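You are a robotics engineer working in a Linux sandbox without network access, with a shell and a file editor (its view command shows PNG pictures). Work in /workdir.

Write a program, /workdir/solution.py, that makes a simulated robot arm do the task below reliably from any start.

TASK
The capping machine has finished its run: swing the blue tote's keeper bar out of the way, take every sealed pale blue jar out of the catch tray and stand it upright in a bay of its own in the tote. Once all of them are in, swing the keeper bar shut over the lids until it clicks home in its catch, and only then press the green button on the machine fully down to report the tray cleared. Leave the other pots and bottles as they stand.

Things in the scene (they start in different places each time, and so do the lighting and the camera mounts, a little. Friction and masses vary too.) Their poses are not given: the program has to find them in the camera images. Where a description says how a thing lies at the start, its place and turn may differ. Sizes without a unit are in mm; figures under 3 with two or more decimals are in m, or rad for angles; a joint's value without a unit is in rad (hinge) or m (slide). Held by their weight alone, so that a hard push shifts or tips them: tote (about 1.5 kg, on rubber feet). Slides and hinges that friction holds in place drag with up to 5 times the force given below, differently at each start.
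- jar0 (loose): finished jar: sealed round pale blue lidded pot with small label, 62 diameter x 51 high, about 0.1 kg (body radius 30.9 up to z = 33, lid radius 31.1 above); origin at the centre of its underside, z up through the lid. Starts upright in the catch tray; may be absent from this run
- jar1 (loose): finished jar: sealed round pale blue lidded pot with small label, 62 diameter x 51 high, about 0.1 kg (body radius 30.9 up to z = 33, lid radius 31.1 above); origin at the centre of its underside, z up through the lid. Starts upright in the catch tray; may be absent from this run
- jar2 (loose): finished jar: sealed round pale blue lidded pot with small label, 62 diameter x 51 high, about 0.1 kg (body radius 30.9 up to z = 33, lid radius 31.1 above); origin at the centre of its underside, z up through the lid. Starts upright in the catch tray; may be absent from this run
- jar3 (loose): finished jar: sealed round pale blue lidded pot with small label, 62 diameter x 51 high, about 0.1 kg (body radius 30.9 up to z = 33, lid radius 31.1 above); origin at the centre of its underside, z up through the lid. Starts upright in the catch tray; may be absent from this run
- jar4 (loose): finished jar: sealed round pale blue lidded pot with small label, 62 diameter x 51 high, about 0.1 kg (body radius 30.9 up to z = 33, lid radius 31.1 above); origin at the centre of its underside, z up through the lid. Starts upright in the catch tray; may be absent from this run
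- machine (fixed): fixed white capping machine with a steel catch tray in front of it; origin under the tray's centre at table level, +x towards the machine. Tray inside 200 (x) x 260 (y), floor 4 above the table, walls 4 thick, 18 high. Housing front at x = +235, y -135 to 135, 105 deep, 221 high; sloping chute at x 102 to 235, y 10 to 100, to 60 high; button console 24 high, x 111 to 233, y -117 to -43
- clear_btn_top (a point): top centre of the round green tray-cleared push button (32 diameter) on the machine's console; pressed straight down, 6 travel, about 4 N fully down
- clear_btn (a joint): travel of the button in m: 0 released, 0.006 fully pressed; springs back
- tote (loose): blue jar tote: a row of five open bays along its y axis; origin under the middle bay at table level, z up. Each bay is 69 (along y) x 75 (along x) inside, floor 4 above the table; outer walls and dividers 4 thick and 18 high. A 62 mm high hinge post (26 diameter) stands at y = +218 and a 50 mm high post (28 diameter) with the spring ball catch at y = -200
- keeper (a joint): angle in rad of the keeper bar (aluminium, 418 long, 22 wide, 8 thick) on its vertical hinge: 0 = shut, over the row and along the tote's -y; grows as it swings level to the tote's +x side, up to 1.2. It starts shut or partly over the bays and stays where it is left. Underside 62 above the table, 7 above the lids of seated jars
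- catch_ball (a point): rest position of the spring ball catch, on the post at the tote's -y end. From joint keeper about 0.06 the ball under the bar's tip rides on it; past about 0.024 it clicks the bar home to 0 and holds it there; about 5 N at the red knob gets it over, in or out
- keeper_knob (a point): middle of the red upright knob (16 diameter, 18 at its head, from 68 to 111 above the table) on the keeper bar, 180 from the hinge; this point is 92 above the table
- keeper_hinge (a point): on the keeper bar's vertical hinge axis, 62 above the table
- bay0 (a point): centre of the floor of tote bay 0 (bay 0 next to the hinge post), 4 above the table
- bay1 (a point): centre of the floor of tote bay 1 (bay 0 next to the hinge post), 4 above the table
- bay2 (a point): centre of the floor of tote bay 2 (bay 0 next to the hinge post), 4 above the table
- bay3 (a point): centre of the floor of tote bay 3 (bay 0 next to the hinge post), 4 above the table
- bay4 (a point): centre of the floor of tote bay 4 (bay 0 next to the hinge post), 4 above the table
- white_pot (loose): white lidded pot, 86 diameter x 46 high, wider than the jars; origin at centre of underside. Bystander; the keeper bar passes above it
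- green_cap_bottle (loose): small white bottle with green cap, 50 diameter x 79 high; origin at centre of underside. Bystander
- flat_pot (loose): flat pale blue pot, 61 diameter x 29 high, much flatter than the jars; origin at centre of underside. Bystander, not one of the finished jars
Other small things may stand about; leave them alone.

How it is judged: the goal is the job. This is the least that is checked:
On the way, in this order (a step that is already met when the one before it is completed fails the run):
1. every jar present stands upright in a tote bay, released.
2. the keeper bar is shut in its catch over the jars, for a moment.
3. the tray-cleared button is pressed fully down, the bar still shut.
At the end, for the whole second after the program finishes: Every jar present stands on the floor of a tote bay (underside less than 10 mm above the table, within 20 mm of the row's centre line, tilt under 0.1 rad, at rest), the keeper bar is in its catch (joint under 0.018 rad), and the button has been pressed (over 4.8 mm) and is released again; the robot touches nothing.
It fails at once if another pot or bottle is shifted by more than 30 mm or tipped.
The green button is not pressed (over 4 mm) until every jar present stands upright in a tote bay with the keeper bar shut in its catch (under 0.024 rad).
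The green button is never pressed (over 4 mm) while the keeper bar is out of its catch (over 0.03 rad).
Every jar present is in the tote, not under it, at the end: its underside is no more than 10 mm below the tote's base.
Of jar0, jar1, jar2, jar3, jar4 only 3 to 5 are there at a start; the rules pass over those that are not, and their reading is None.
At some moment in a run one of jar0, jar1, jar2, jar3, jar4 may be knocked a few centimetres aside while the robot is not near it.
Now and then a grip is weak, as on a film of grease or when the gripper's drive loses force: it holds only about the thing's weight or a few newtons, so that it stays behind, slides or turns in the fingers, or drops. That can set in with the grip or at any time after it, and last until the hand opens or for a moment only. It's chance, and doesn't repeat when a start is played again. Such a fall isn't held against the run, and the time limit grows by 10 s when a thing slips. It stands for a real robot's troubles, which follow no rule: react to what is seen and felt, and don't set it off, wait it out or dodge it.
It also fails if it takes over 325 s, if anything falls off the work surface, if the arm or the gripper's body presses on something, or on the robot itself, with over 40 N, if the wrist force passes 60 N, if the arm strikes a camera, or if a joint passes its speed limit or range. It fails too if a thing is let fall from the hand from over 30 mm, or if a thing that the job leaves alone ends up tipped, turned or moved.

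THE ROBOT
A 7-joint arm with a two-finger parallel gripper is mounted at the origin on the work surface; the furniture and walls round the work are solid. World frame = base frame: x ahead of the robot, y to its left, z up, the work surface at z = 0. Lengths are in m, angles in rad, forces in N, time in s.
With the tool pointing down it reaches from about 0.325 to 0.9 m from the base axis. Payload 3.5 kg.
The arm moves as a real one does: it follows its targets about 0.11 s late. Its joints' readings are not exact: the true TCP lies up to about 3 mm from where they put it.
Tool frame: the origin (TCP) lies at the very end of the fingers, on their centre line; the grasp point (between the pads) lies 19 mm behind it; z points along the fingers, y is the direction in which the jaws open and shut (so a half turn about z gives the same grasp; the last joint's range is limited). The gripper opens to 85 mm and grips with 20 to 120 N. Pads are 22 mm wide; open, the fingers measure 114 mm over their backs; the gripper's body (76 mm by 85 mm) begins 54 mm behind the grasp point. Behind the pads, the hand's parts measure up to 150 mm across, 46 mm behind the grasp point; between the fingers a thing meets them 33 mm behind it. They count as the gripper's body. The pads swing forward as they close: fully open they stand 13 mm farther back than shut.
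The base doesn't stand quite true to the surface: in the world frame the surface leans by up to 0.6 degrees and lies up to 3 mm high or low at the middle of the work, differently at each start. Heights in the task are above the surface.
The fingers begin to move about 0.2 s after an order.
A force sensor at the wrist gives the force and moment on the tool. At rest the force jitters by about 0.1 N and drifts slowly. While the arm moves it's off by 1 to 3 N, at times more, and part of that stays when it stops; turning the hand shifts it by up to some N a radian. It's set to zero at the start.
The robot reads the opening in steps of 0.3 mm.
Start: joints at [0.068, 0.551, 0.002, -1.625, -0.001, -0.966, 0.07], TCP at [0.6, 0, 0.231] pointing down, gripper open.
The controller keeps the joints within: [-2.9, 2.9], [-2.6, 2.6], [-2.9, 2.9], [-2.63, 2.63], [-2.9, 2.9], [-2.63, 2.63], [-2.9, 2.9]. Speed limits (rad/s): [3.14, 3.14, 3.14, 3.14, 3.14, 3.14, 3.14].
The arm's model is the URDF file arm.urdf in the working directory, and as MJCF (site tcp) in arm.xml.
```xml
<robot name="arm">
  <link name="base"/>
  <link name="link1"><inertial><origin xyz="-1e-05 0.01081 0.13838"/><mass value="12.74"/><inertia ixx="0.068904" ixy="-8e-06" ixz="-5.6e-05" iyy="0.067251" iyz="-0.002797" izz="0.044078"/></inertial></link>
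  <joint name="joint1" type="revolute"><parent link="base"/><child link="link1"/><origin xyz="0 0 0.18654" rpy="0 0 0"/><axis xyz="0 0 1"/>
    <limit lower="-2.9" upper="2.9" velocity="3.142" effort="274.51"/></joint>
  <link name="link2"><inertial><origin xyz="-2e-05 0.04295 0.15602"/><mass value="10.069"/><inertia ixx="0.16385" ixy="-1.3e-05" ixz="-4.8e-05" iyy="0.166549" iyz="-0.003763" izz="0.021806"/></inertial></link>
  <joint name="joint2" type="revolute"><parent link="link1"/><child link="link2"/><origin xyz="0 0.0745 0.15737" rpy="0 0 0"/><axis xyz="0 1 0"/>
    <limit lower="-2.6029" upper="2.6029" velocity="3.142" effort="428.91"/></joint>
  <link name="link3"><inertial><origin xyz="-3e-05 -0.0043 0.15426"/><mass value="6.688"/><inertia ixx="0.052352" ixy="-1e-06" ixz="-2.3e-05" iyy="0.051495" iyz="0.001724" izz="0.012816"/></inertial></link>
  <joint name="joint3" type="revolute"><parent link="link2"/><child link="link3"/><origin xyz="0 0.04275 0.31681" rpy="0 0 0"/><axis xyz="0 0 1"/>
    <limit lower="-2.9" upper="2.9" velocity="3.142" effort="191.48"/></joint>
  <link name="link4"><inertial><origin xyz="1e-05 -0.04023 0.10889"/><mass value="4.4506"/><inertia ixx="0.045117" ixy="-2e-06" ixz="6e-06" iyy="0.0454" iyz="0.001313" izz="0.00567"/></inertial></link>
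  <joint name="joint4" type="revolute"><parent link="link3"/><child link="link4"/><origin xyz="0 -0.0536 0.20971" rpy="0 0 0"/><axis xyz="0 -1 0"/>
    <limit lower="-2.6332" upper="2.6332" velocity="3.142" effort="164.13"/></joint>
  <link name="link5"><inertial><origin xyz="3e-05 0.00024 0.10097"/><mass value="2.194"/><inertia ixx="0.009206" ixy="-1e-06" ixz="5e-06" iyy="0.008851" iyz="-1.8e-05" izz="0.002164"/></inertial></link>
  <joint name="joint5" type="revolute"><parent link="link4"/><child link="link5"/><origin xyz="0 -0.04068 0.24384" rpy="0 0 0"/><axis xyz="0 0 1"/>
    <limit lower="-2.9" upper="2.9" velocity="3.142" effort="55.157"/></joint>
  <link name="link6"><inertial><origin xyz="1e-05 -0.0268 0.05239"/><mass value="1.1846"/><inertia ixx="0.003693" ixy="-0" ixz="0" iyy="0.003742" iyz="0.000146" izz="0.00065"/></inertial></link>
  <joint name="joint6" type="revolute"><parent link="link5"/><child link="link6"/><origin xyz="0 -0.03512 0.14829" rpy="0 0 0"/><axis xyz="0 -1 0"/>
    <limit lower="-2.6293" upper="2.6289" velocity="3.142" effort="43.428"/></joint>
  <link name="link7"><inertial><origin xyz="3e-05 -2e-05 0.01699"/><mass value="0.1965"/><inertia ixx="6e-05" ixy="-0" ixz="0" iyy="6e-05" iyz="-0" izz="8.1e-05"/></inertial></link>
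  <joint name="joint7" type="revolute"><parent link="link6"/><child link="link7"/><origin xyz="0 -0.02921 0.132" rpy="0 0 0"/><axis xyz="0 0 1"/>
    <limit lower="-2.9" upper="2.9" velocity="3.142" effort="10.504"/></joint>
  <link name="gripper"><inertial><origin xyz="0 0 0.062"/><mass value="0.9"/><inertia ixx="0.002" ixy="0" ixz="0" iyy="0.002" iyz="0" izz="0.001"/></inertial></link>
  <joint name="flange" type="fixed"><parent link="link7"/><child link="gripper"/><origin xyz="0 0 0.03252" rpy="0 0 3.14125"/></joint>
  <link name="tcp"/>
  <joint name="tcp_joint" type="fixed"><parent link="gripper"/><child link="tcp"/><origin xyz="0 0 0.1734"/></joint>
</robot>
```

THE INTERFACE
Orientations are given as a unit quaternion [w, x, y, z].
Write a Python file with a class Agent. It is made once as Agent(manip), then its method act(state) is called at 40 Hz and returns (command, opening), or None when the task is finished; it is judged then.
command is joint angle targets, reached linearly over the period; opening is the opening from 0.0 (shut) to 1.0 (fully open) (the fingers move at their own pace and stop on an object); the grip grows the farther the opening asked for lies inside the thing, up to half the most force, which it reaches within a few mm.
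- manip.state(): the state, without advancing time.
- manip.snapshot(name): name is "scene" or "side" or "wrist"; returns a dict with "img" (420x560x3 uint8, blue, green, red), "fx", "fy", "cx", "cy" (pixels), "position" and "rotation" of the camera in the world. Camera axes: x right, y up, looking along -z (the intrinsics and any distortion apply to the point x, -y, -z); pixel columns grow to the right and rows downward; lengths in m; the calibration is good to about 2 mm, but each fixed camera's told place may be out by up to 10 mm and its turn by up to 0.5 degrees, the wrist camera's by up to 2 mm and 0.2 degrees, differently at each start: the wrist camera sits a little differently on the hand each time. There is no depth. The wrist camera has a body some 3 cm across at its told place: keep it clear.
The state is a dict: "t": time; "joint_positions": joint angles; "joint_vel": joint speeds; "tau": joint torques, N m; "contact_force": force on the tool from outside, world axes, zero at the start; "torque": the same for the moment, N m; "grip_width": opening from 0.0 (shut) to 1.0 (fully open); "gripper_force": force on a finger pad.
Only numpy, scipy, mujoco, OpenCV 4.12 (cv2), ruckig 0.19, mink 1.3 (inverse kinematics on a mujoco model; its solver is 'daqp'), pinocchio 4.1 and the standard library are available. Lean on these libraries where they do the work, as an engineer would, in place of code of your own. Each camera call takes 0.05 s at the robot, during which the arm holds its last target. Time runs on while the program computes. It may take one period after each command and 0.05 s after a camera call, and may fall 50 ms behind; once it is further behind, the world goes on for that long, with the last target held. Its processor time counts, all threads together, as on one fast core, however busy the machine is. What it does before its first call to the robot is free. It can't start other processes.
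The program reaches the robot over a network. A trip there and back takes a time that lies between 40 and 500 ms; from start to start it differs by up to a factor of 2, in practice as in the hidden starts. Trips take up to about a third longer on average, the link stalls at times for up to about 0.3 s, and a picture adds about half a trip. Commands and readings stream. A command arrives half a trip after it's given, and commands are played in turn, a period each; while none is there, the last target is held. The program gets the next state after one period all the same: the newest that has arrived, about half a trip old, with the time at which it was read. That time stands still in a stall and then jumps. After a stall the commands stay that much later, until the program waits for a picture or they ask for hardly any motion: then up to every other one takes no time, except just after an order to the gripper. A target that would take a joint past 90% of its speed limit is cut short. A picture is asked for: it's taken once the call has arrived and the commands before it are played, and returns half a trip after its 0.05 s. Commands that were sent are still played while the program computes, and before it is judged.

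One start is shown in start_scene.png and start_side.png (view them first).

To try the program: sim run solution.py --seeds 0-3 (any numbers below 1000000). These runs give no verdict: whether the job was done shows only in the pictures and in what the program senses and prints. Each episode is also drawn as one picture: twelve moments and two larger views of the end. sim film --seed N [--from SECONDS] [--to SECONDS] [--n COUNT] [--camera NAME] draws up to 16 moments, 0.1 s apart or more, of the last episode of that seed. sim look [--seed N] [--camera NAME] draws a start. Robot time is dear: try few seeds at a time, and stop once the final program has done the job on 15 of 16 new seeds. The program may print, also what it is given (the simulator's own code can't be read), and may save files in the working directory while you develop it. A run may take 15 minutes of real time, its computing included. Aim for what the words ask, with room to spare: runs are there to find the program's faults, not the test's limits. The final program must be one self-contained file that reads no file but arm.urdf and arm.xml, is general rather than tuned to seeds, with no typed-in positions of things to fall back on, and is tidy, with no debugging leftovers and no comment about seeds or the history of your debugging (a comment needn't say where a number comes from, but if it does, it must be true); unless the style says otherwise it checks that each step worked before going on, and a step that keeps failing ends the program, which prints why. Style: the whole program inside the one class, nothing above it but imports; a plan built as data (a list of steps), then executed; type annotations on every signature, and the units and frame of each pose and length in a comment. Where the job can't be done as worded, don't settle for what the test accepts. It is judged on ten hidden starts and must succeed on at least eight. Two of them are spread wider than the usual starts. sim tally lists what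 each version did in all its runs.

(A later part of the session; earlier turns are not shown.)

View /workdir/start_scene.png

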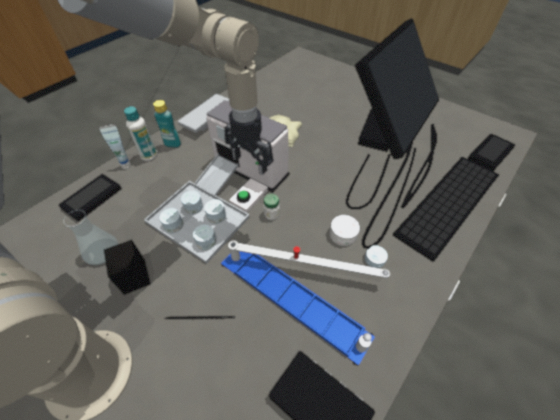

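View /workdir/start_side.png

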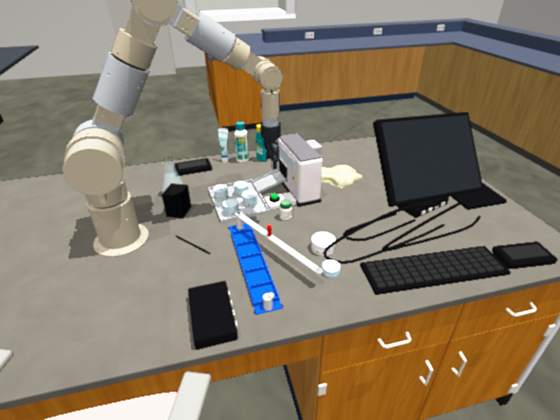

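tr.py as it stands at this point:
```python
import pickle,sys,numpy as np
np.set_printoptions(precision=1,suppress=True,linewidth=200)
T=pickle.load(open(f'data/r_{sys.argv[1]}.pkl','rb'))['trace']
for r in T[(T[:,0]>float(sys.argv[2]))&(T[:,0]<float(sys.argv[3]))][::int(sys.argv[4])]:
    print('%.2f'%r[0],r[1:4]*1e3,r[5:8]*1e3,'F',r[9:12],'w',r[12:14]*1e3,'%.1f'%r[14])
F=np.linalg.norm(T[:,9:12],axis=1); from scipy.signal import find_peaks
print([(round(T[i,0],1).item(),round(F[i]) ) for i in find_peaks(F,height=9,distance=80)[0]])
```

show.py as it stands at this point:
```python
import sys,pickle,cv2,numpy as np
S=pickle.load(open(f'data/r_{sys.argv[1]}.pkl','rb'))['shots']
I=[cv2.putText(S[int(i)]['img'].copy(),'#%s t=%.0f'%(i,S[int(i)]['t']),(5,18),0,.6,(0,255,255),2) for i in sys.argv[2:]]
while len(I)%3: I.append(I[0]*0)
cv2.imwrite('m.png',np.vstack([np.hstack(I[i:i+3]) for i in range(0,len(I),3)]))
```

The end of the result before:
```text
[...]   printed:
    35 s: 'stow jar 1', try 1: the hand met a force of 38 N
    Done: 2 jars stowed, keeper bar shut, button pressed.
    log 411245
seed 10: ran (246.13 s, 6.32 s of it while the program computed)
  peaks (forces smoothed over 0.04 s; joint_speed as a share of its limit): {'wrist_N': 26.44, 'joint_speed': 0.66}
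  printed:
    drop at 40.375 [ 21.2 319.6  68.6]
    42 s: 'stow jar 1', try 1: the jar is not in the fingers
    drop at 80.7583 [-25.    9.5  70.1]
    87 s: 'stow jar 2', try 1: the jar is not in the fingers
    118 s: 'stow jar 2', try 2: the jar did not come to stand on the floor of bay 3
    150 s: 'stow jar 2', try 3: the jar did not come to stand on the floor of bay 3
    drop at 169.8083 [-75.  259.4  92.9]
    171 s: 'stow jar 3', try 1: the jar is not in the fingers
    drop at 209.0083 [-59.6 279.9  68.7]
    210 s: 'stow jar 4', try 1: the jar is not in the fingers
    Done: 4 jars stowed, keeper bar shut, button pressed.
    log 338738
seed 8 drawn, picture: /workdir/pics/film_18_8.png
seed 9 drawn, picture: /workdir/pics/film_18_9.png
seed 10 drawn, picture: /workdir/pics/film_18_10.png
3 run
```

```bash
cd /workdir; grep -v -e _find_knob data/r_411245.log | head -50; python3 tr.py 411245 33 36 4; echo; grep -v -e _find_knob -e _is_jar data/r_318247.log | awk '($1>84&&$1<125)||($1>182&&$1<215)'; python3 show.py 411245 7 10 11 14 15 20
```

View /workdir/m.png

```text
   2.6 KEEPER 0.3719 mount [0. 0. 0. 0. 0. 0. 0. 0.]
   2.6 _measure_tote #2 1 [ 488.2 -272.5    0.    52.3    0.     0. ] d [1.7 0.3 0. ] sup 0.88 cpu 0.04
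   2.6 KEEPER 0.3623 mount [0. 0. 0. 0. 0. 0. 0. 0.]
  10.5 _measure_tote #6 5 [ 488.7 -270.9    0.2   62.4   -0.8   -2.5] d [0.5 1.6 0.2] sup 0.88 cpu 0.25
  10.5 KEEPER 0.3592 mount [-1.8 -1.4  0.  -0.   3.2 -8.1  1.8 -1.3]
  14.5 MACHINE [542.9 203.3   0.  139.6   0.    0. ]
  14.5 _find_jars #10 1 [492.6 109.    3.3   0.    0.    0. ] d [-0.4 -1.2  0. ] sup 0.63 cpu 0.02
  14.5 _find_jars #10 1 [467.4 282.9   2.8   0.    0.    0. ] d [ 1.4 -1.9  0. ] sup 0.66 cpu 0.01
  14.5 _find_jars #10 1 [526.6 211.1   3.    0.    0.    0. ] d [-0.  -1.3  0. ] sup 0.64 cpu 0.02
  14.5 _find_jars #10 1 [685.8  35.    3.6   0.    0.    0. ] d [-4.3  0.7  0. ] sup 0.28 cpu 0.03
  16.9 _find_jars #11 2 [525.9 211.6   2.7   0.    0.    0. ] d [ 1.9  2.8 -1.3] sup 0.73 cpu 0.02
  16.9 _find_jars #11 2 [467.4 282.3   3.6   0.    0.    0. ] d [-1.9  0.5 -0.4] sup 0.85 cpu 0.03
  16.9 _is_jar #11 2 [525.8 211.6   2.7   0.    0.    0. ] d [-0.  0.  0.] sup 0.73 cpu 0.00
  16.9 _is_jar #11 2 [525.2 211.7   0.3   0.    0.    0. ] d [-0.7  0.1  0.3] sup 0.50 cpu 0.03
  16.9 _is_jar #11 2 [467.4 282.3   3.6   0.    0.    0. ] d [ 0.  -0.1  0. ] sup 0.84 cpu 0.01
  16.9 _is_jar #11 2 [456.2 289.4   0.7   0.    0.    0. ] d [-11.2   7.    0.7] sup 0.29 cpu 0.05
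  19.1 KEEPER 0.3670 mount [-1.8 -1.4  0.  -0.   3.2 -8.1  1.8 -1.3]
  26.0 _measure_tote #13 1 [ 488.7 -271.2    0.2   60.8   -0.8   -2.5] d [-0.  -0.3  0. ] sup 0.96 cpu 0.04
  26.0 KEEPER 1.0202 mount [-1.8 -1.4  0.  -0.   3.2 -8.1  1.8 -1.3]
  28.1 _find_jars #14 1 [526.  211.5   3.2   0.    0.    0. ] d [2.1 2.8 0. ] sup 0.80 cpu 0.01
  28.1 _find_jars #14 1 [467.3 282.4   3.2   0.    0.    0. ] d [ 2.6 -2.9  0. ] sup 0.82 cpu 0.03
  28.1 _is_jar #14 1 [526.  211.5   3.2   0.    0.    0. ] d [-0.  0.  0.] sup 0.80 cpu 0.00
  28.1 _is_jar #14 1 [525.  212.   -0.9   0.    0.    0. ] d [-1.   0.5 -0.1] sup 0.53 cpu 0.03
  28.1 _is_jar #14 1 [467.4 282.4   3.2   0.    0.    0. ] d [0. 0. 0.] sup 0.82 cpu 0.00
  28.1 _is_jar #14 1 [465.4 283.4  -0.7   0.    0.    0. ] d [-1.9  1.1  0.1] sup 0.37 cpu 0.04
  28.1 YAW -1.44 gap 0.0343
  28.1 YAW -0.58 gap 0.0464
  28.1 YAW -1.44 gap 0.0343
  29.5 _pick #15 1 [526.2 212.4   3.2   0.    0.    0. ] d [0.1 1.  0. ] sup 0.86 cpu 0.01
  29.5 _pick #15 2 [525.9 212.6   3.3   0.    7.   12. ] d [-0.3  0.2  0.1] sup 0.84 cpu 0.04
  29.5 YAW -1.44 gap 0.0334
  39.9 FEEL above lowest 22.3 F [-2.8 -0.5  3. ] took 4.4
  42.9 _measure_tote #16 1 [ 488.6 -271.2    0.2   60.7   -0.8   -2.5] d [-0. -0.  0.] sup 0.96 cpu 0.04
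  42.9 KEEPER 1.0204 mount [-1.8 -1.4  0.  -0.   3.2 -8.1  1.8 -1.3]
  49.4 _find_jars #20 5 [347.4 145.2   2.2   0.   23.4 -19.9] d [ 0.3  0.2 -0.8] sup 0.95 cpu 0.03
  49.4 _find_jars #20 5 [466.8 281.8   5.    0.   26.3  17.8] d [ 3.9 -2.4  2.2] sup 0.76 cpu 0.04
  49.4 _find_jars #20 5 [515.3  14.6   4.4   0.  -45.7 226.3] d [-0.5  7.7  0.9] sup 0.39 cpu 0.07
  49.4 _find_jars #20 5 [513.6  13.7   2.6   0.  -19.3 190.4] d [-1.7 -1.2 -1. ] sup 0.44 cpu 0.07
  49.4 _find_jars #20 5 [513.4  13.4   2.3   0.  -18.8 181.1] d [-5.9 -1.8 -1.2] sup 0.44 cpu 0.06
  49.4 _is_jar #20 5 [347.4 145.1   2.2   0.   23.4 -19.9] d [-0. -0.  0.] sup 0.95 cpu 0.00
  49.4 _is_jar #20 5 [347.7 145.4   1.    0.    0.    0. ] d [0.3 0.2 1.8] sup 0.66 cpu 0.03
  49.4 _is_jar #20 5 [466.9 281.9   5.    0.   26.3  17.8] d [0.1 0.1 0. ] sup 0.75 cpu 0.00
  49.4 _is_jar #20 5 [466.7 283.1   0.9   0.    0.    0. ] d [-0.2  1.3  1.7] sup 0.54 cpu 0.02
  49.4 YAW -1.42 gap 0.1054
  49.4 YAW -0.58 gap 0.0918
  49.4 YAW -1.42 gap 0.1054
  51.3 _pick #21 1 [347.5 145.7   2.2   0.   23.4 -19.9] d [0.  0.5 0. ] sup 0.88 cpu 0.02
  51.3 _pick #21 6 [347.8 146.1   2.2   0.   11.6  -1.7] d [ 0.3  0.4 -0. ] sup 0.94 cpu 0.05
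  51.3 YAW -1.42 gap 0.1049
  63.7 FEEL above lowest 12.4 F [0.2 0.4 4.3] took 2.7
33.01 [526.2 212.4  24.2] [526.2 212.5  24.2] F [-0.3 -0.  -0.1] w [56.9 65.2] 0.0
33.11 [526.2 212.4  24.2] [526.2 212.5  24.2] F [-0.  -0.1 -0.5] w [54.1 62.5] 0.1
33.21 [526.2 212.4  24.2] [526.4 212.5  24.7] F [-0.8 -0.6  5.2] w [51.4 60.8] 53.1
33.31 [526.2 212.4  24.2] [526.5 212.5  24.7] F [-1.6  0.7 10.4] w [50.  60.4] 63.1
33.41 [526.2 212.4  24.2] [526.5 212.5  24.7] F [-1.6  0.8  9.9] w [50.  60.4] 63.1
33.51 [526.2 212.4  24.2] [526.5 212.5  24.7] F [-1.6  0.8 10.2] w [50.  60.4] 63.1
33.61 [526.2 212.4  24.3] [526.5 212.5  24.7] F [-1.5  0.7 10.2] w [50.  60.4] 63.1
33.70 [526.2 212.4  27.2] [526.5 212.5  24.7] F [-1.6  0.7 10.2] w [50.  60.4] 63.1
33.81 [526.2 212.4  37. ] [526.4 212.5  24.7] F [-1.1  0.4  8. ] w [50.  60.4] 63.1
33.91 [526.2 212.4  51. ] [524.9 211.8  26. ] F [ 0.3 -0.8 -1.9] w [50.  60.4] 64.9
34.01 [526.2 212.4  63.6] [524.3 211.5  35.3] F [-0.6  0.5 -2. ] w [50.  60.4] 64.9
34.11 [526.2 212.4  70. ] [525.7 212.   50.5] F [ 0.2 -0.2 -0.2] w [50.  60.4] 64.9
34.21 [526.2 212.4  71. ] [527.2 212.8  64.6] F [ 0.1 -0.8 -0.6] w [50.  60.4] 64.9
34.31 [526.  212.1  71. ] [527.5 212.9  71.5] F [-0.3 -0.3 -0.5] w [50.  60.4] 64.9
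34.41 [523.4 207.6  71. ] [526.4 212.4  71.5] F [-0.2 -0.2 -1.4] w [50.  60.4] 64.9
34.51 [516.7 195.6  71. ] [526.1 212.2  71.1] F [-0.   0.7 -1.3] w [50.  60.4] 64.9
34.61 [505.9 176.7  71. ] [522.9 208.2  69.9] F [ 0.4  1.1 -1.3] w [50.  60.4] 64.9
34.71 [493.5 154.8  71. ] [515.9 195.7  69.9] F [1.1 1.7 0.7] w [50.  60.4] 64.9
34.81 [481.1 132.8  71. ] [505.6 176.9  70.4] F [-1.5 -0.6 -1. ] w [50.  60.4] 64.9
34.91 [468.6 110.8  71. ] [493.6 155.3  70.9] F [-1.9  1.6 -1. ] w [50.  60.4] 65.0
35.01 [456.2  88.8  71. ] [485.3 140.   72.4] F [-6.3 29.9 18.4] w [50.  60.4] 67.3
35.11 [443.7  66.8  71. ] [473.  119.6  72.9] F [-6.2 21.6 16.8] w [50.  60.4] 70.5
35.20 [437.5  55.8  71. ] [456.9  96.5  72.2] F [-12.2  16.3  19.4] w [50.  60.4] 65.1
35.31 [437.5  55.8  71. ] [444.5  67.3  71.7] F [ 1.7 -1.2  0.4] w [50.  60.4] 65.2
35.41 [437.5  55.8  71. ] [436.6  54.8  72. ] F [-1.8 -1.4 -1.6] w [50.  60.4] 65.2
35.51 [437.5  55.8  71. ] [438.7  55.7  71.9] F [-0.1 -0.3 -1.3] w [50.  60.4] 65.2
35.61 [437.5  55.8  71. ] [438.5  55.9  71.5] F [-0.5 -0.2 -1.4] w [50.  60.4] 65.2
35.71 [437.5  55.8  71. ] [438.4  56.1  71.3] F [-0.5  0.1 -1.4] w [50.  60.4] 65.2
35.81 [437.5  55.8  71. ] [438.2  56.1  71.2] F [-0.5 -0.1 -1.3] w [50.  60.4] 65.2
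35.91 [437.5  55.8  70. ] [437.9  56.   71.1] F [-0.6 -0.  -1.4] w [50.  60.4] 65.2
[(35.2, 38), (55.1, 25), (63.9, 14), (73.1, 12), (82.1, 18)]

  86.6 _measure_tote #26 1 [ 493.9 -314.1   -0.8  -26.8    0.4    0.9] d [-0.   0.2  0. ] sup 0.93 cpu 0.04
  86.6 KEEPER 1.0245 mount [-0.9  0.1 -0.   1.2  4.6 -9.9  2.3 -2.2]
  93.7 _find_jars #30 5 [ 650.3 -408.3   -7.6    0.  -118.5  -64. ] d [  6.8  -2.2 -10.7] sup 0.72 cpu 0.05
  93.7 _find_jars #30 5 [ 488.6 -461.9    6.9    0.    42.4  -33.2] d [-1.4  0.1  3.8] sup 0.80 cpu 0.04
  93.7 _find_jars #30 5 [446.2 166.3   2.7   0.    1.1 174.7] d [-0.3  6.9 -1. ] sup 0.83 cpu 0.06
  93.7 _find_jars #30 5 [ 499.6  119.3   13.4    0.    61.4 -272.5] d [ -2.2 -10.6   9.8] sup 0.86 cpu 0.08
  93.7 _find_jars #30 5 [540.8 322.7   3.9   0.  -31.4  25.6] d [-2.3 -2.2  0.1] sup 0.86 cpu 0.04
  93.7 _find_jars #30 5 [ 677.8   35.4  -58.8    0.  -134.7   68.6] d [ 43.1  25.1 -62.3] sup 0.46 cpu 0.08
  95.0 _find_jars #31 1 [446.3 158.3   3.6   0.    0.    0. ] d [-0.1 -0.4  0. ] sup 0.96 cpu 0.02
  95.0 _find_jars #31 1 [540.  322.1   3.6   0.    0.    0. ] d [-0.3 -1.9  0. ] sup 0.86 cpu 0.01
  95.0 _find_jars #31 1 [502.4 122.2   3.6   0.    0.    0. ] d [-1.7 -4.5  0. ] sup 0.33 cpu 0.02
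  95.0 YAW 0.77 gap 0.0805
  95.0 YAW -1.11 gap 0.0203
  95.0 YAW 0.77 gap 0.0805
  97.8 _pick #32 1 [446.  158.6   3.6   0.    0.    0. ] d [-0.3  0.3  0. ] sup 0.98 cpu 0.02
  97.8 _pick #32 2 [445.8 159.    3.7   0.    7.1  13.8] d [-0.2  0.4  0.1] sup 0.98 cpu 0.04
  97.8 YAW 0.77 gap 0.0807
 102.9 _measure_tote #33 1 [ 493.9 -314.1   -0.8  -26.8    0.4    0.9] d [ 0.  -0.1  0. ] sup 0.92 cpu 0.04
 102.9 KEEPER 1.0245 mount [-0.9  0.1 -0.   1.2  4.6 -9.9  2.3 -2.2]
 110.0 _find_jars #37 5 [ 650.3 -408.4   -7.6    0.  -120.6  -65.1] d [  6.8  -2.2 -10.7] sup 0.69 cpu 0.06
 110.0 _find_jars #37 5 [ 488.9 -462.2    6.5    0.    29.9  -46.4] d [-1.1 -0.2  3.4] sup 0.86 cpu 0.05
 110.0 _find_jars #37 5 [446.6 160.5   3.5   0.  -10.8  46.9] d [ 0.1  1.2 -0.2] sup 0.90 cpu 0.06
 110.0 _find_jars #37 5 [517.  134.4   5.9   0.  -18.5  39.9] d [-0.9  1.   2.2] sup 0.78 cpu 0.08
 110.0 _find_jars #37 5 [541.  323.    3.4   0.  -35.5  27.9] d [-2.  -1.7 -0.4] sup 0.85 cpu 0.04
 111.4 _find_jars #38 1 [446.1 158.3   3.6   0.    0.    0. ] d [-0.2 -0.4  0. ] sup 1.00 cpu 0.02
 111.4 _find_jars #38 1 [517.1 133.2   3.6   0.    0.    0. ] d [-0.6  1.9  0. ] sup 0.84 cpu 0.02
 111.4 _find_jars #38 1 [540.  322.1   3.6   0.    0.    0. ] d [-0.4 -1.9  0. ] sup 0.84 cpu 0.02
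 111.4 YAW -0.61 gap 0.0333
 111.4 YAW 2.33 gap 0.0226
 111.4 YAW -1.11 gap 0.0203
 111.4 YAW 2.33 gap 0.0226
 115.3 _pick #39 1 [516.7 133.9   3.6   0.    0.    0. ] d [-0.4  0.7  0. ] sup 0.87 cpu 0.02
 115.3 _pick #39 2 [517.8 133.9   2.4   0.  -17.7  13. ] d [ 1.1 -0.  -1.2] sup 0.86 cpu 0.05
 115.3 YAW 2.33 gap 0.0234
 184.7 _measure_tote #52 1 [ 493.8 -313.9   -0.8  -27.     0.4    0.9] d [-0.  0.  0.] sup 0.87 cpu 0.04
 184.7 KEEPER 1.0237 mount [-0.9  0.1 -0.   1.2  4.6 -9.9  2.3 -2.2]
 191.8 _find_jars #56 5 [ 650.3 -408.3   -7.8    0.  -120.2  -64.2] d [  6.9  -2.4 -10.9] sup 0.71 cpu 0.06
 191.8 _find_jars #56 5 [ 493.1 -314.6    6.     0.    17.3   -4.3] d [-0.7 -0.8  2.8] sup 0.86 cpu 0.06
 191.8 _find_jars #56 5 [429.3  57.    1.6   0.   -0.9  -8.9] d [ 1.5  0.9 -2. ] sup 0.92 cpu 0.05
 191.8 _find_jars #56 5 [ 488.8 -462.1    6.7    0.    37.7  -32.2] d [-1.1 -0.3  3.6] sup 0.83 cpu 0.05
 191.8 _find_jars #56 5 [ 491.8 -388.5    5.3    0.     0.1   10.8] d [-0.2 -2.6  2.1] sup 0.82 cpu 0.05
 191.8 YAW -1.86 gap 0.1009
 191.8 YAW -1.86 gap 0.1009
 194.0 _pick #57 1 [429.6  57.3   1.6   0.   -0.9  -8.9] d [0.3 0.3 0. ] sup 0.91 cpu 0.02
 194.0 _pick #57 6 [429.8  57.1   1.7   0.   -8.1  -9.8] d [ 0.2 -0.2  0.1] sup 0.92 cpu 0.05
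 194.0 YAW -1.86 gap 0.1013
 202.1 _measure_tote #58 1 [ 493.8 -314.1   -0.8  -27.2    0.4    0.9] d [-0.  -0.3  0. ] sup 0.87 cpu 0.04
 202.1 KEEPER 1.0253 mount [-0.9  0.1 -0.   1.2  4.6 -9.9  2.3 -2.2]
 209.2 _find_jars #62 5 [ 650.5 -408.3   -7.9    0.  -125.2  -63.7] d [  7.2  -2.1 -11. ] sup 0.70 cpu 0.05
 209.2 _find_jars #62 5 [ 493.2 -314.7    5.5    0.    16.7   -6.5] d [-0.6 -0.6  2.3] sup 0.86 cpu 0.05
 209.2 _find_jars #62 5 [428.5  56.5   1.7   0.   -4.9 -12.8] d [ 0.6  0.7 -1.9] sup 0.91 cpu 0.06
 209.2 _find_jars #62 5 [ 488.7 -462.     6.9    0.    41.1  -31.3] d [-1.1  0.1  3.8] sup 0.82 cpu 0.05
 209.2 _find_jars #62 5 [ 492.1 -389.1    5.5    0.    -7.4   -5.1] d [ 0.3 -3.   2.3] sup 0.80 cpu 0.05
 209.2 YAW -1.86 gap 0.1008
 209.2 YAW -1.86 gap 0.1008
 211.3 _pick #63 1 [428.8  56.8   1.7   0.   -4.9 -12.8] d [0.3 0.3 0. ] sup 0.91 cpu 0.02
 211.3 _pick #63 6 [428.9  56.8   2.    0.  -10.6  -5.7] d [0.1 0.  0.3] sup 0.92 cpu 0.07
 211.3 YAW -1.86 gap 0.1011
```

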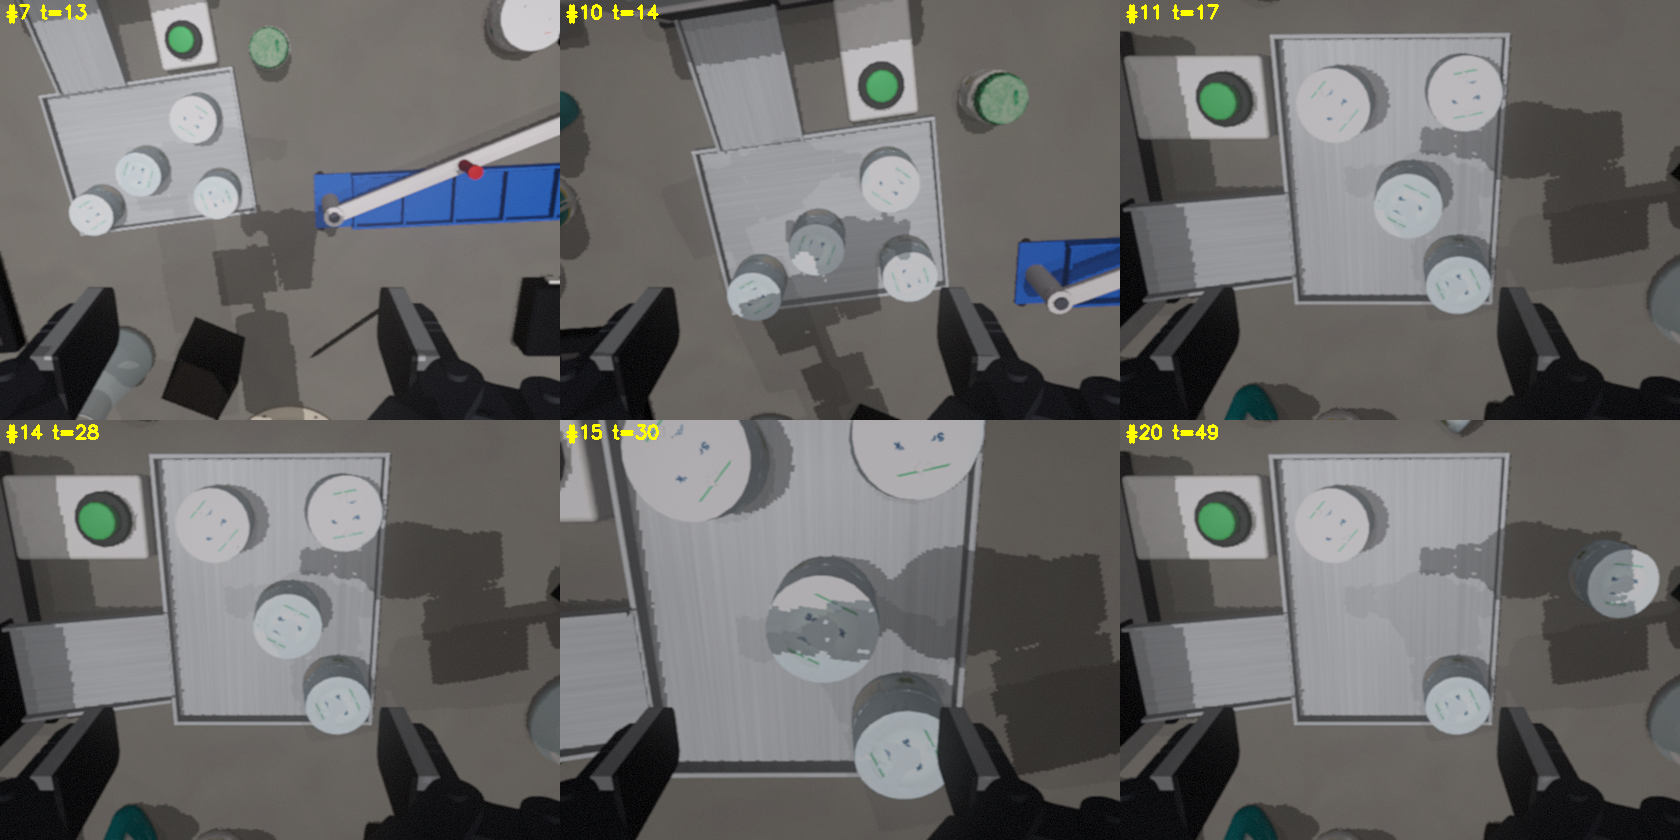

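```bash
cd /workdir; mkdir -p looks; for s in $(seq 11 58); do p=$(sim look --seed $s --camera wrist | sed 's/picture: //'); mv $p looks/w$s.png; done; python3 -c "
import cv2,numpy as np,pickle,glob
I=[cv2.putText(cv2.resize(cv2.imread(f'looks/w{s}.png'),(280,210),interpolation=cv2.INTER_AREA),str(s),(130,200),0,.6,(0,255,255),2) for s in range(11,59)]
cv2.imwrite('m.png',np.vstack([np.hstack(I[i:i+6]) for i in range(0,48,6)]))
for f in glob.glob('data/r_*.pkl'):
    S=pickle.load(open(f,'rb'))['shots']; print(f,[int(np.percentile(cv2.blur(d['img'][...,1],(5,5)),99.9)) for d in S if d['name']=='wrist'][:26])
S=pickle.load(open('data/r_411245.pkl','rb'))['shots']
b=cv2.blur(S[15]['img'],(5,5)); print(b[60,110],b[10,80],b[40,330],b[150,150],b[170,250],b[250,265]);b=cv2.blur(S[7]['img'],(5,5)); print(b[10,550],b[30,520],b[55,210],b[125,205])
"
```

View /workdir/m.png

```text
data/r_318247.pkl [240, 218, 255, 249, 218, 217, 201, 190, 249, 246, 189, 208, 246, 255, 246, 223, 190, 190, 192, 249, 189, 211, 220, 255, 246, 222]
data/r_340062.pkl [234, 227, 225, 233, 231, 219, 207, 207, 197, 217, 232, 197, 211, 228, 198, 202, 224, 198, 179, 222, 196, 207, 227, 226, 228, 226]
data/r_574630.pkl [232, 217, 214, 224, 214, 210, 195, 195, 192, 230, 227, 192, 197, 230, 194, 202, 215, 195, 192, 215, 194, 208, 215, 194, 192, 215]
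data/r_662397.pkl [206, 209, 216, 209, 203, 191, 178, 178, 173, 213, 212, 174, 170, 212, 174, 162, 208, 174, 167, 208, 171, 179, 209, 172, 184, 203]
data/r_338738.pkl [226, 229, 228, 219, 220, 231, 219, 207, 219, 240, 207, 203, 240, 229, 230, 217, 216, 214, 223, 205, 194, 235, 229, 232, 220, 205]
data/r_662403.pkl [245, 247, 218, 230, 230, 232, 225, 225, 215, 215, 234, 215, 218, 235, 217, 202, 226, 218, 195, 225, 218, 209, 225, 231, 227, 240]
data/r_503903.pkl [234, 234, 245, 238, 223, 221, 214, 214, 211, 235, 237, 211, 194, 234, 211, 201, 217, 211, 191, 217, 231, 230, 237, 210, 218, 221]
data/r_380079.pkl [252, 247, 255, 249, 252, 238, 238, 238, 233, 224, 251, 246, 255]
data/r_411245.pkl [233, 212, 231, 216, 218, 207, 191, 185, 228, 230, 185, 173, 230, 244, 224, 204, 186, 234, 228, 186, 193, 214, 217, 230, 224, 205]
data/r_225520.pkl [223, 229, 227, 237, 217, 215, 208, 208, 204, 235, 220, 204, 208, 219, 223, 235, 205, 205, 215, 215, 205, 181, 216, 205, 205, 215]
[175 172 175] [172 169 172] [176 173 176] [155 152 151] [176 173 175] [173 168 161]
[206 203 206] [208 205 208] [208 205 208] [210 207 209]
```

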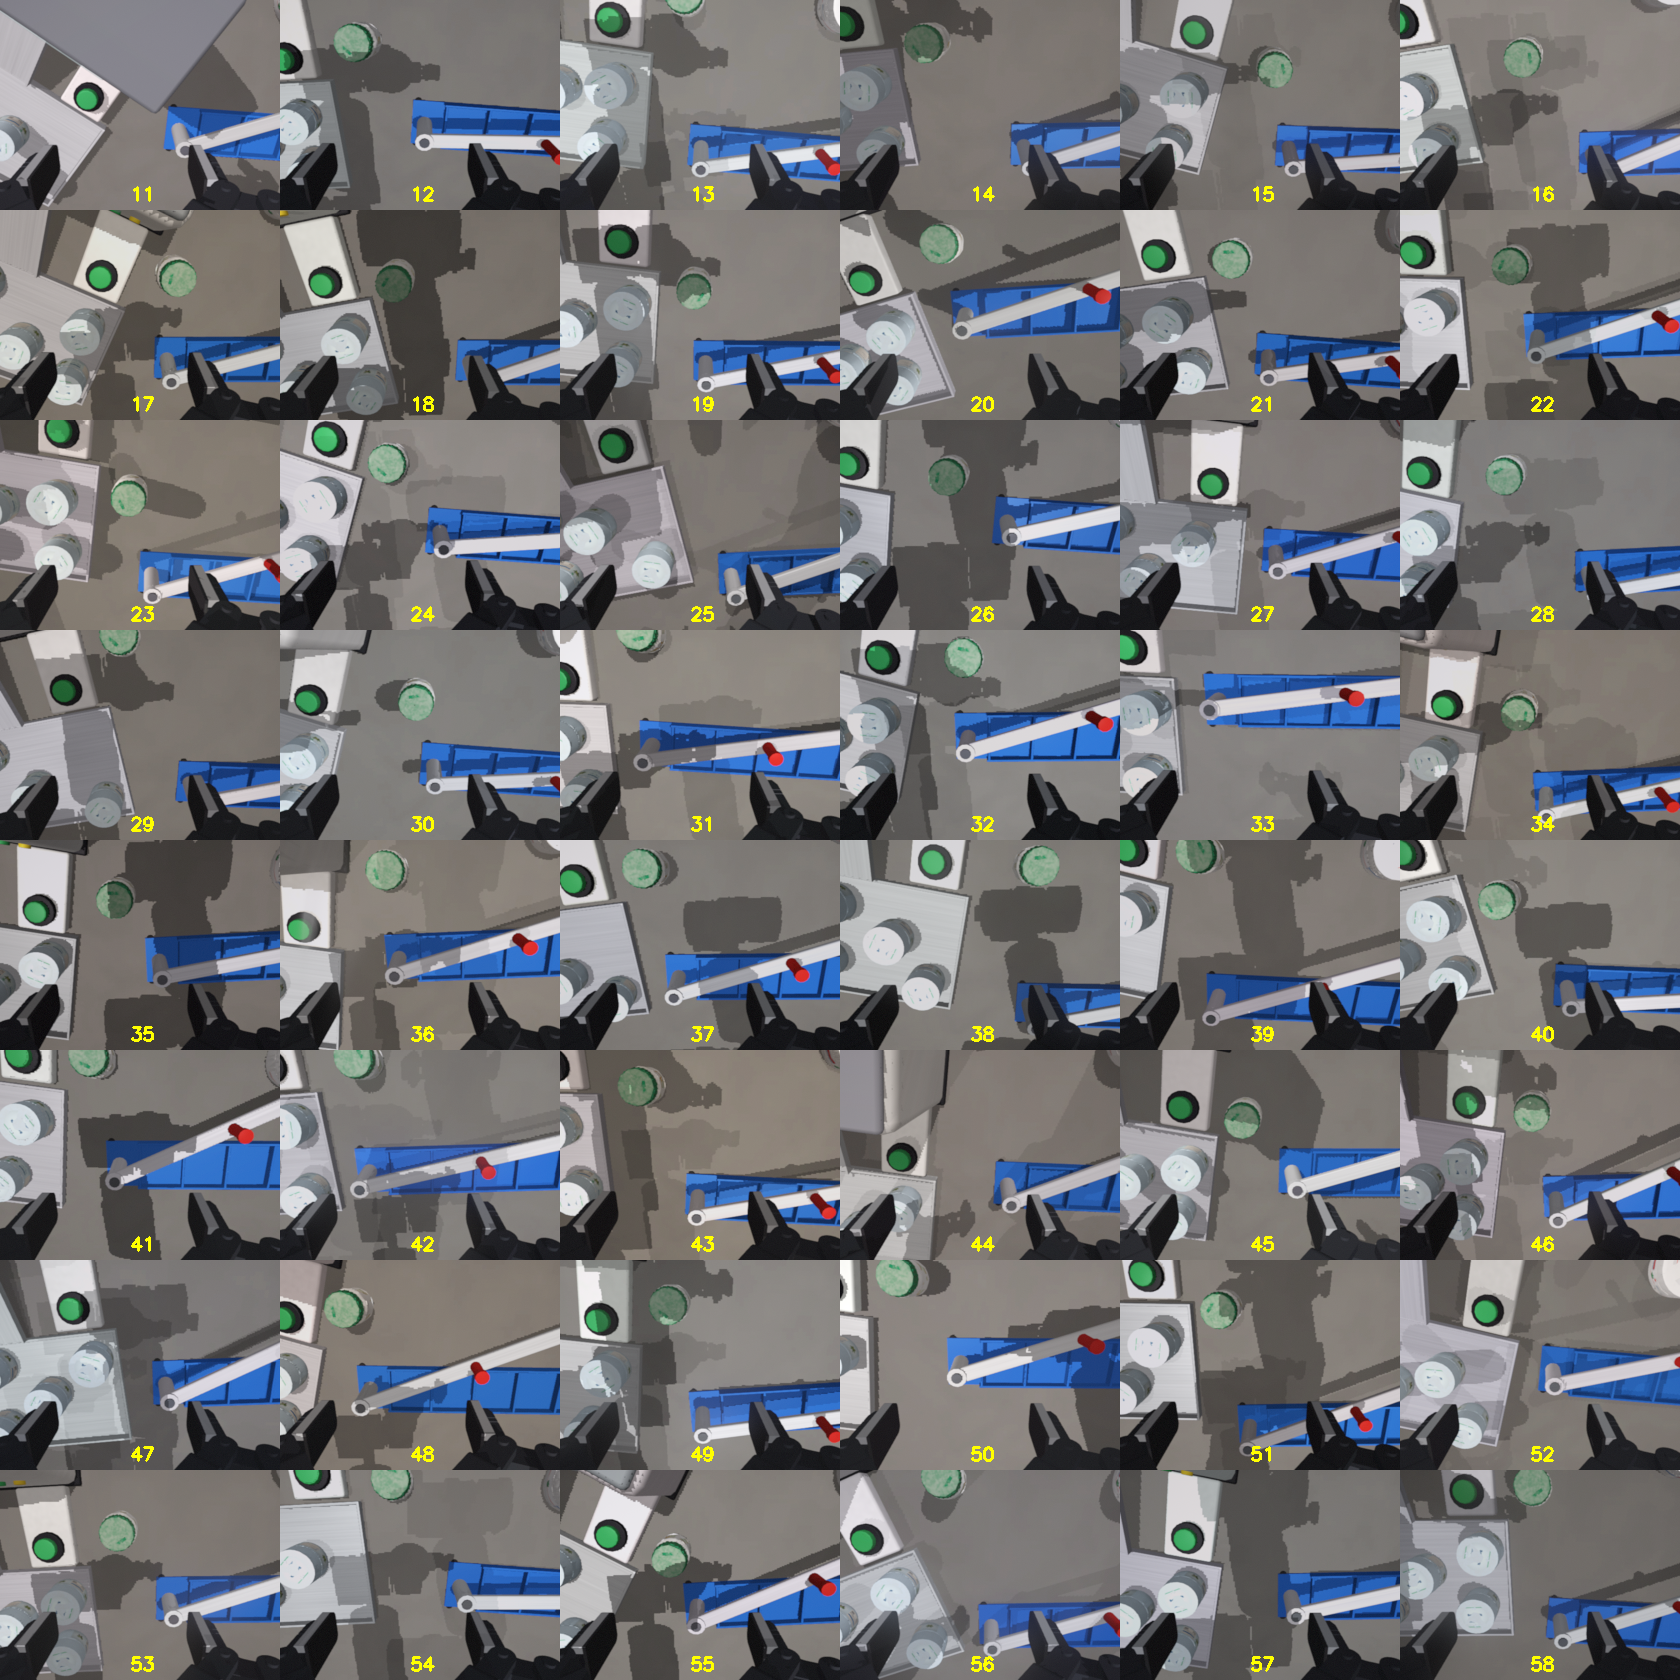

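```bash
cd /workdir; python3 tr.py 318247 197 199.6 5; grep -v -e _find_knob -e _is_jar -e KEEPER data/r_338738.log | awk '($1>87&&$1<165)'; python3 show.py 338738 26 27 31 32 34 38 39 41 40
```

View /workdir/m.png

```text
197.02 [429.6  57.6  22.6] [429.7  57.7  22.6] F [ 0.   0.7 -0.3] w [71.3 81.8] 0.0
197.14 [429.6  57.6  22.6] [429.7  57.7  22.6] F [ 0.1  0.8 -0.1] w [67.8 78.4] 0.0
197.27 [429.6  57.6  22.6] [429.6  57.7  22.6] F [-0.1  0.9 -0.2] w [64.4 75. ] 0.0
197.39 [429.6  57.6  22.6] [429.6  57.6  22.6] F [ 0.   0.6 -0.2] w [61.  71.3] 0.0
197.52 [429.6  57.6  22.6] [429.6  57.6  22.6] F [ 0.1  0.8 -0.2] w [57.5 67.9] 0.0
197.64 [429.6  57.6  22.6] [429.6  57.6  22.6] F [ 0.1  0.8 -0.3] w [54.1 64.5] 0.0
197.77 [429.6  57.6  22.6] [429.7  57.7  22.8] F [-1.6  0.7  2.8] w [50.7 61.4] 16.7
197.89 [429.6  57.6  22.6] [429.7  57.6  23.1] F [-2.6  3.2 19.4] w [50.  60.4] 61.5
198.02 [429.6  57.6  22.6] [429.6  57.5  22.6] F [-0.6  0.7 -1.2] w [50.  61.1] 26.6
198.14 [429.6  57.6  22.6] [429.5  57.6  22.6] F [ 0.1  1.  -0.8] w [50.  61.4] 9.1
198.27 [429.6  57.6  22.6] [429.5  57.6  22.6] F [ 0.1  1.  -0.7] w [50.  61.4] 8.8
198.39 [429.6  57.6  24.4] [429.5  57.6  22.6] F [ 0.1  0.8 -0.8] w [50.  61.4] 8.9
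198.52 [429.6  57.6  35.5] [429.5  57.6  22.6] F [ 0.1  0.9 -0.6] w [50.  61.4] 8.9
198.64 [429.6  57.6  53.2] [429.1  57.5  23. ] F [-0.1  1.2 -1.6] w [50.  61.4] 8.8
198.77 [429.6  57.6  67.2] [427.5  57.1  31.4] F [-0.2  1.3 -2.6] w [50.  61.4] 6.6
198.89 [429.6  57.6  71. ] [428.9  57.4  49.5] F [0.4 0.5 0.2] w [50.  58.4] 0.0
199.02 [429.6  57.6  71. ] [430.4  57.7  66. ] F [-0.2  1.5  1.7] w [50.  49.9] 0.0
199.14 [429.6  57.6  71. ] [430.5  57.7  71.7] F [ 0.2  1.1 -0. ] w [50.  49.9] 0.0
199.27 [429.6  57.6  71. ] [429.3  57.4  71.1] F [ 0.1  0.8 -0.3] w [50.  49.9] 0.0
199.39 [429.6  57.6  71.6] [429.1  57.4  70.6] F [ 0.2  1.  -0.5] w [50.  49.9] 0.0
199.52 [429.6  57.6  82.3] [429.3  57.4  70.6] F [ 0.3  0.9 -0.4] w [50.  49.9] 0.0
[(39.0, 13), (60.0, 14), (70.4, 13), (80.5, 12), (99.7, 50), (119.4, 12), (130.5, 16), (141.5, 15), (160.5, 19), (169.3, 19), (197.9, 20), (215.1, 21), (223.3, 22)]
  89.9 _measure_tote #25 1 [ 469.4 -167.6    0.9   48.6    0.5    4.9] d [-0.  0.  0.] sup 0.89 cpu 0.03
  96.7 _find_jars #29 5 [ 475.9 -315.5    6.9    0.     7.7  -10.5] d [-0.7 -0.   2.8] sup 0.99 cpu 0.05
  96.7 _find_jars #29 5 [ 465.  -192.3   17.3    0.   -15.5 -371.9] d [  7.1 -12.1  12.5] sup 0.96 cpu 0.07
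  96.7 _find_jars #29 5 [597.4 356.7   5.8   0.  -97.6  62.9] d [ 1.2  1.6 -1.6] sup 0.68 cpu 0.05
  96.7 _find_jars #29 5 [536.6 381.1   7.6   0.   -0.4  13.2] d [-2.2  0.8  0.1] sup 0.73 cpu 0.04
  96.7 _find_jars #29 5 [ 658.9 -392.1    1.8    0.   -59.5 -366.6] d [-1.3 -5.4 -1.9] sup 0.78 cpu 0.06
  96.7 YAW -2.82 gap 0.0333
  96.7 YAW 2.44 gap 0.0238
  96.7 YAW -0.77 gap 0.0207
  96.7 YAW -2.82 gap 0.0333
  99.9 _pick #30 1 [ 465.5 -192.6   17.3    0.   -15.5 -371.9] d [ 0.5 -0.3  0. ] sup 0.90 cpu 0.02
  99.9 _pick #30 6 [ 465.4 -191.9   17.1    0.   -19.9 -347.6] d [-0.1  0.7 -0.2] sup 0.94 cpu 0.07
  99.9 YAW -2.82 gap 0.0338
 109.0 FEEL above lowest 21.7 F [-0.   0.7  3.4] took 2.1
 111.7 FEEL above lowest 21.7 F [-0.6  0.3  3.7] took 2.1
 113.8 FEEL above lowest 25.8 F [-0.1  2.7  3.2] took 1.5
 116.4 FEEL above lowest 21.7 F [-0.8  0.7  4. ] took 2.1
 118.0 _set_down #31 1 [ 474.8 -239.     4.5   48.6    0.5    4.9] d [1.9 1.6 0. ] sup 0.48 cpu 0.02
 120.5 _measure_tote #32 1 [ 469.4 -167.6    0.9   48.8    0.5    4.9] d [0. 0. 0.] sup 0.89 cpu 0.04
 127.3 _find_jars #36 5 [ 475.9 -315.6    6.9    0.     6.   -11.7] d [-0.6 -0.1  2.7] sup 0.95 cpu 0.03
 127.3 _find_jars #36 5 [ 483.4 -242.5   14.     0.  -242.4   19.1] d [ 6.5 -3.1  9.5] sup 0.93 cpu 0.04
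 127.3 _find_jars #36 5 [596.9 356.2   6.    0.  -88.   55.1] d [ 0.9  1.  -1.3] sup 0.66 cpu 0.03
 127.3 _find_jars #36 5 [536.6 381.4   6.2   0.    4.3  -7. ] d [-2.1  1.  -1.2] sup 0.76 cpu 0.04
 127.3 _find_jars #36 5 [ 658.9 -391.8    2.3    0.   -61.7 -369.1] d [-1.4 -5.3 -1.3] sup 0.77 cpu 0.04
 127.3 YAW -1.76 gap 0.0375
 127.3 YAW 2.44 gap 0.0243
 127.3 YAW -0.77 gap 0.0212
 127.3 YAW -1.76 gap 0.0375
 130.3 _pick #37 1 [ 484.3 -242.5   14.     0.  -242.4   19.1] d [ 0.9 -0.1  0. ] sup 0.95 cpu 0.02
 130.3 _pick #37 6 [ 483.5 -242.7   13.8    0.  -225.7   15.9] d [-0.8 -0.1 -0.2] sup 0.93 cpu 0.06
 130.3 YAW -1.77 gap 0.0374
 139.1 FEEL above lowest 18.4 F [0.2 0.6 2.6] took 2.5
 142.4 FEEL above lowest 18.3 F [ 0.1 -2.2  3.2] took 2.6
 145.6 FEEL above lowest 18.4 F [0.2 0.3 3. ] took 2.6
 148.8 FEEL above lowest 18.4 F [-0.   0.9  3.2] took 2.5
 150.5 _set_down #38 1 [ 478.1 -237.7    4.5   48.8    0.5    4.9] d [5.2 2.9 0. ] sup 0.90 cpu 0.02
 153.0 _measure_tote #39 1 [ 469.4 -167.6    0.9   48.7    0.5    4.9] d [0. 0. 0.] sup 0.90 cpu 0.04
 159.8 _find_jars #43 5 [ 475.5 -315.2    6.7    0.    15.9   -4.4] d [-1.   0.2  2.5] sup 0.97 cpu 0.05
 159.8 _find_jars #43 5 [ 476.7 -238.8    7.1    0.    17.5    0.8] d [-0.2  0.5  2.6] sup 0.92 cpu 0.05
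 159.8 _find_jars #43 5 [597.4 357.1   5.7   0.  -97.6  73.7] d [ 1.3  1.9 -1.6] sup 0.69 cpu 0.06
 159.8 _find_jars #43 5 [536.7 381.5   6.9   0.    0.7   9.1] d [ 2.1 -2.8 -0.7] sup 0.76 cpu 0.05
 159.8 _find_jars #43 5 [ 659.3 -392.2    1.9    0.   -70.4 -371.6] d [-1.  -5.6 -1.8] sup 0.78 cpu 0.06
 161.2 _find_jars #44 1 [593.1 353.9   6.9   0.    0.    0. ] d [-3.   0.5  0. ] sup 0.75 cpu 0.02
 161.2 _find_jars #44 1 [536.6 381.3   6.9   0.    0.    0. ] d [-1.1  0.5  0. ] sup 0.73 cpu 0.01
 161.2 YAW 2.44 gap 0.0247
 161.2 YAW -0.77 gap 0.0217
 161.2 YAW -0.77 gap 0.0217
 163.0 _pick #45 1 [536.  381.9   6.9   0.    0.    0. ] d [-0.6  0.5  0. ] sup 0.73 cpu 0.02
 163.0 _pick #45 2 [536.3 382.6   6.9   0.   -3.2  27. ] d [0.3 0.8 0.1] sup 0.75 cpu 0.06
 163.0 YAW -0.77 gap 0.0224
```

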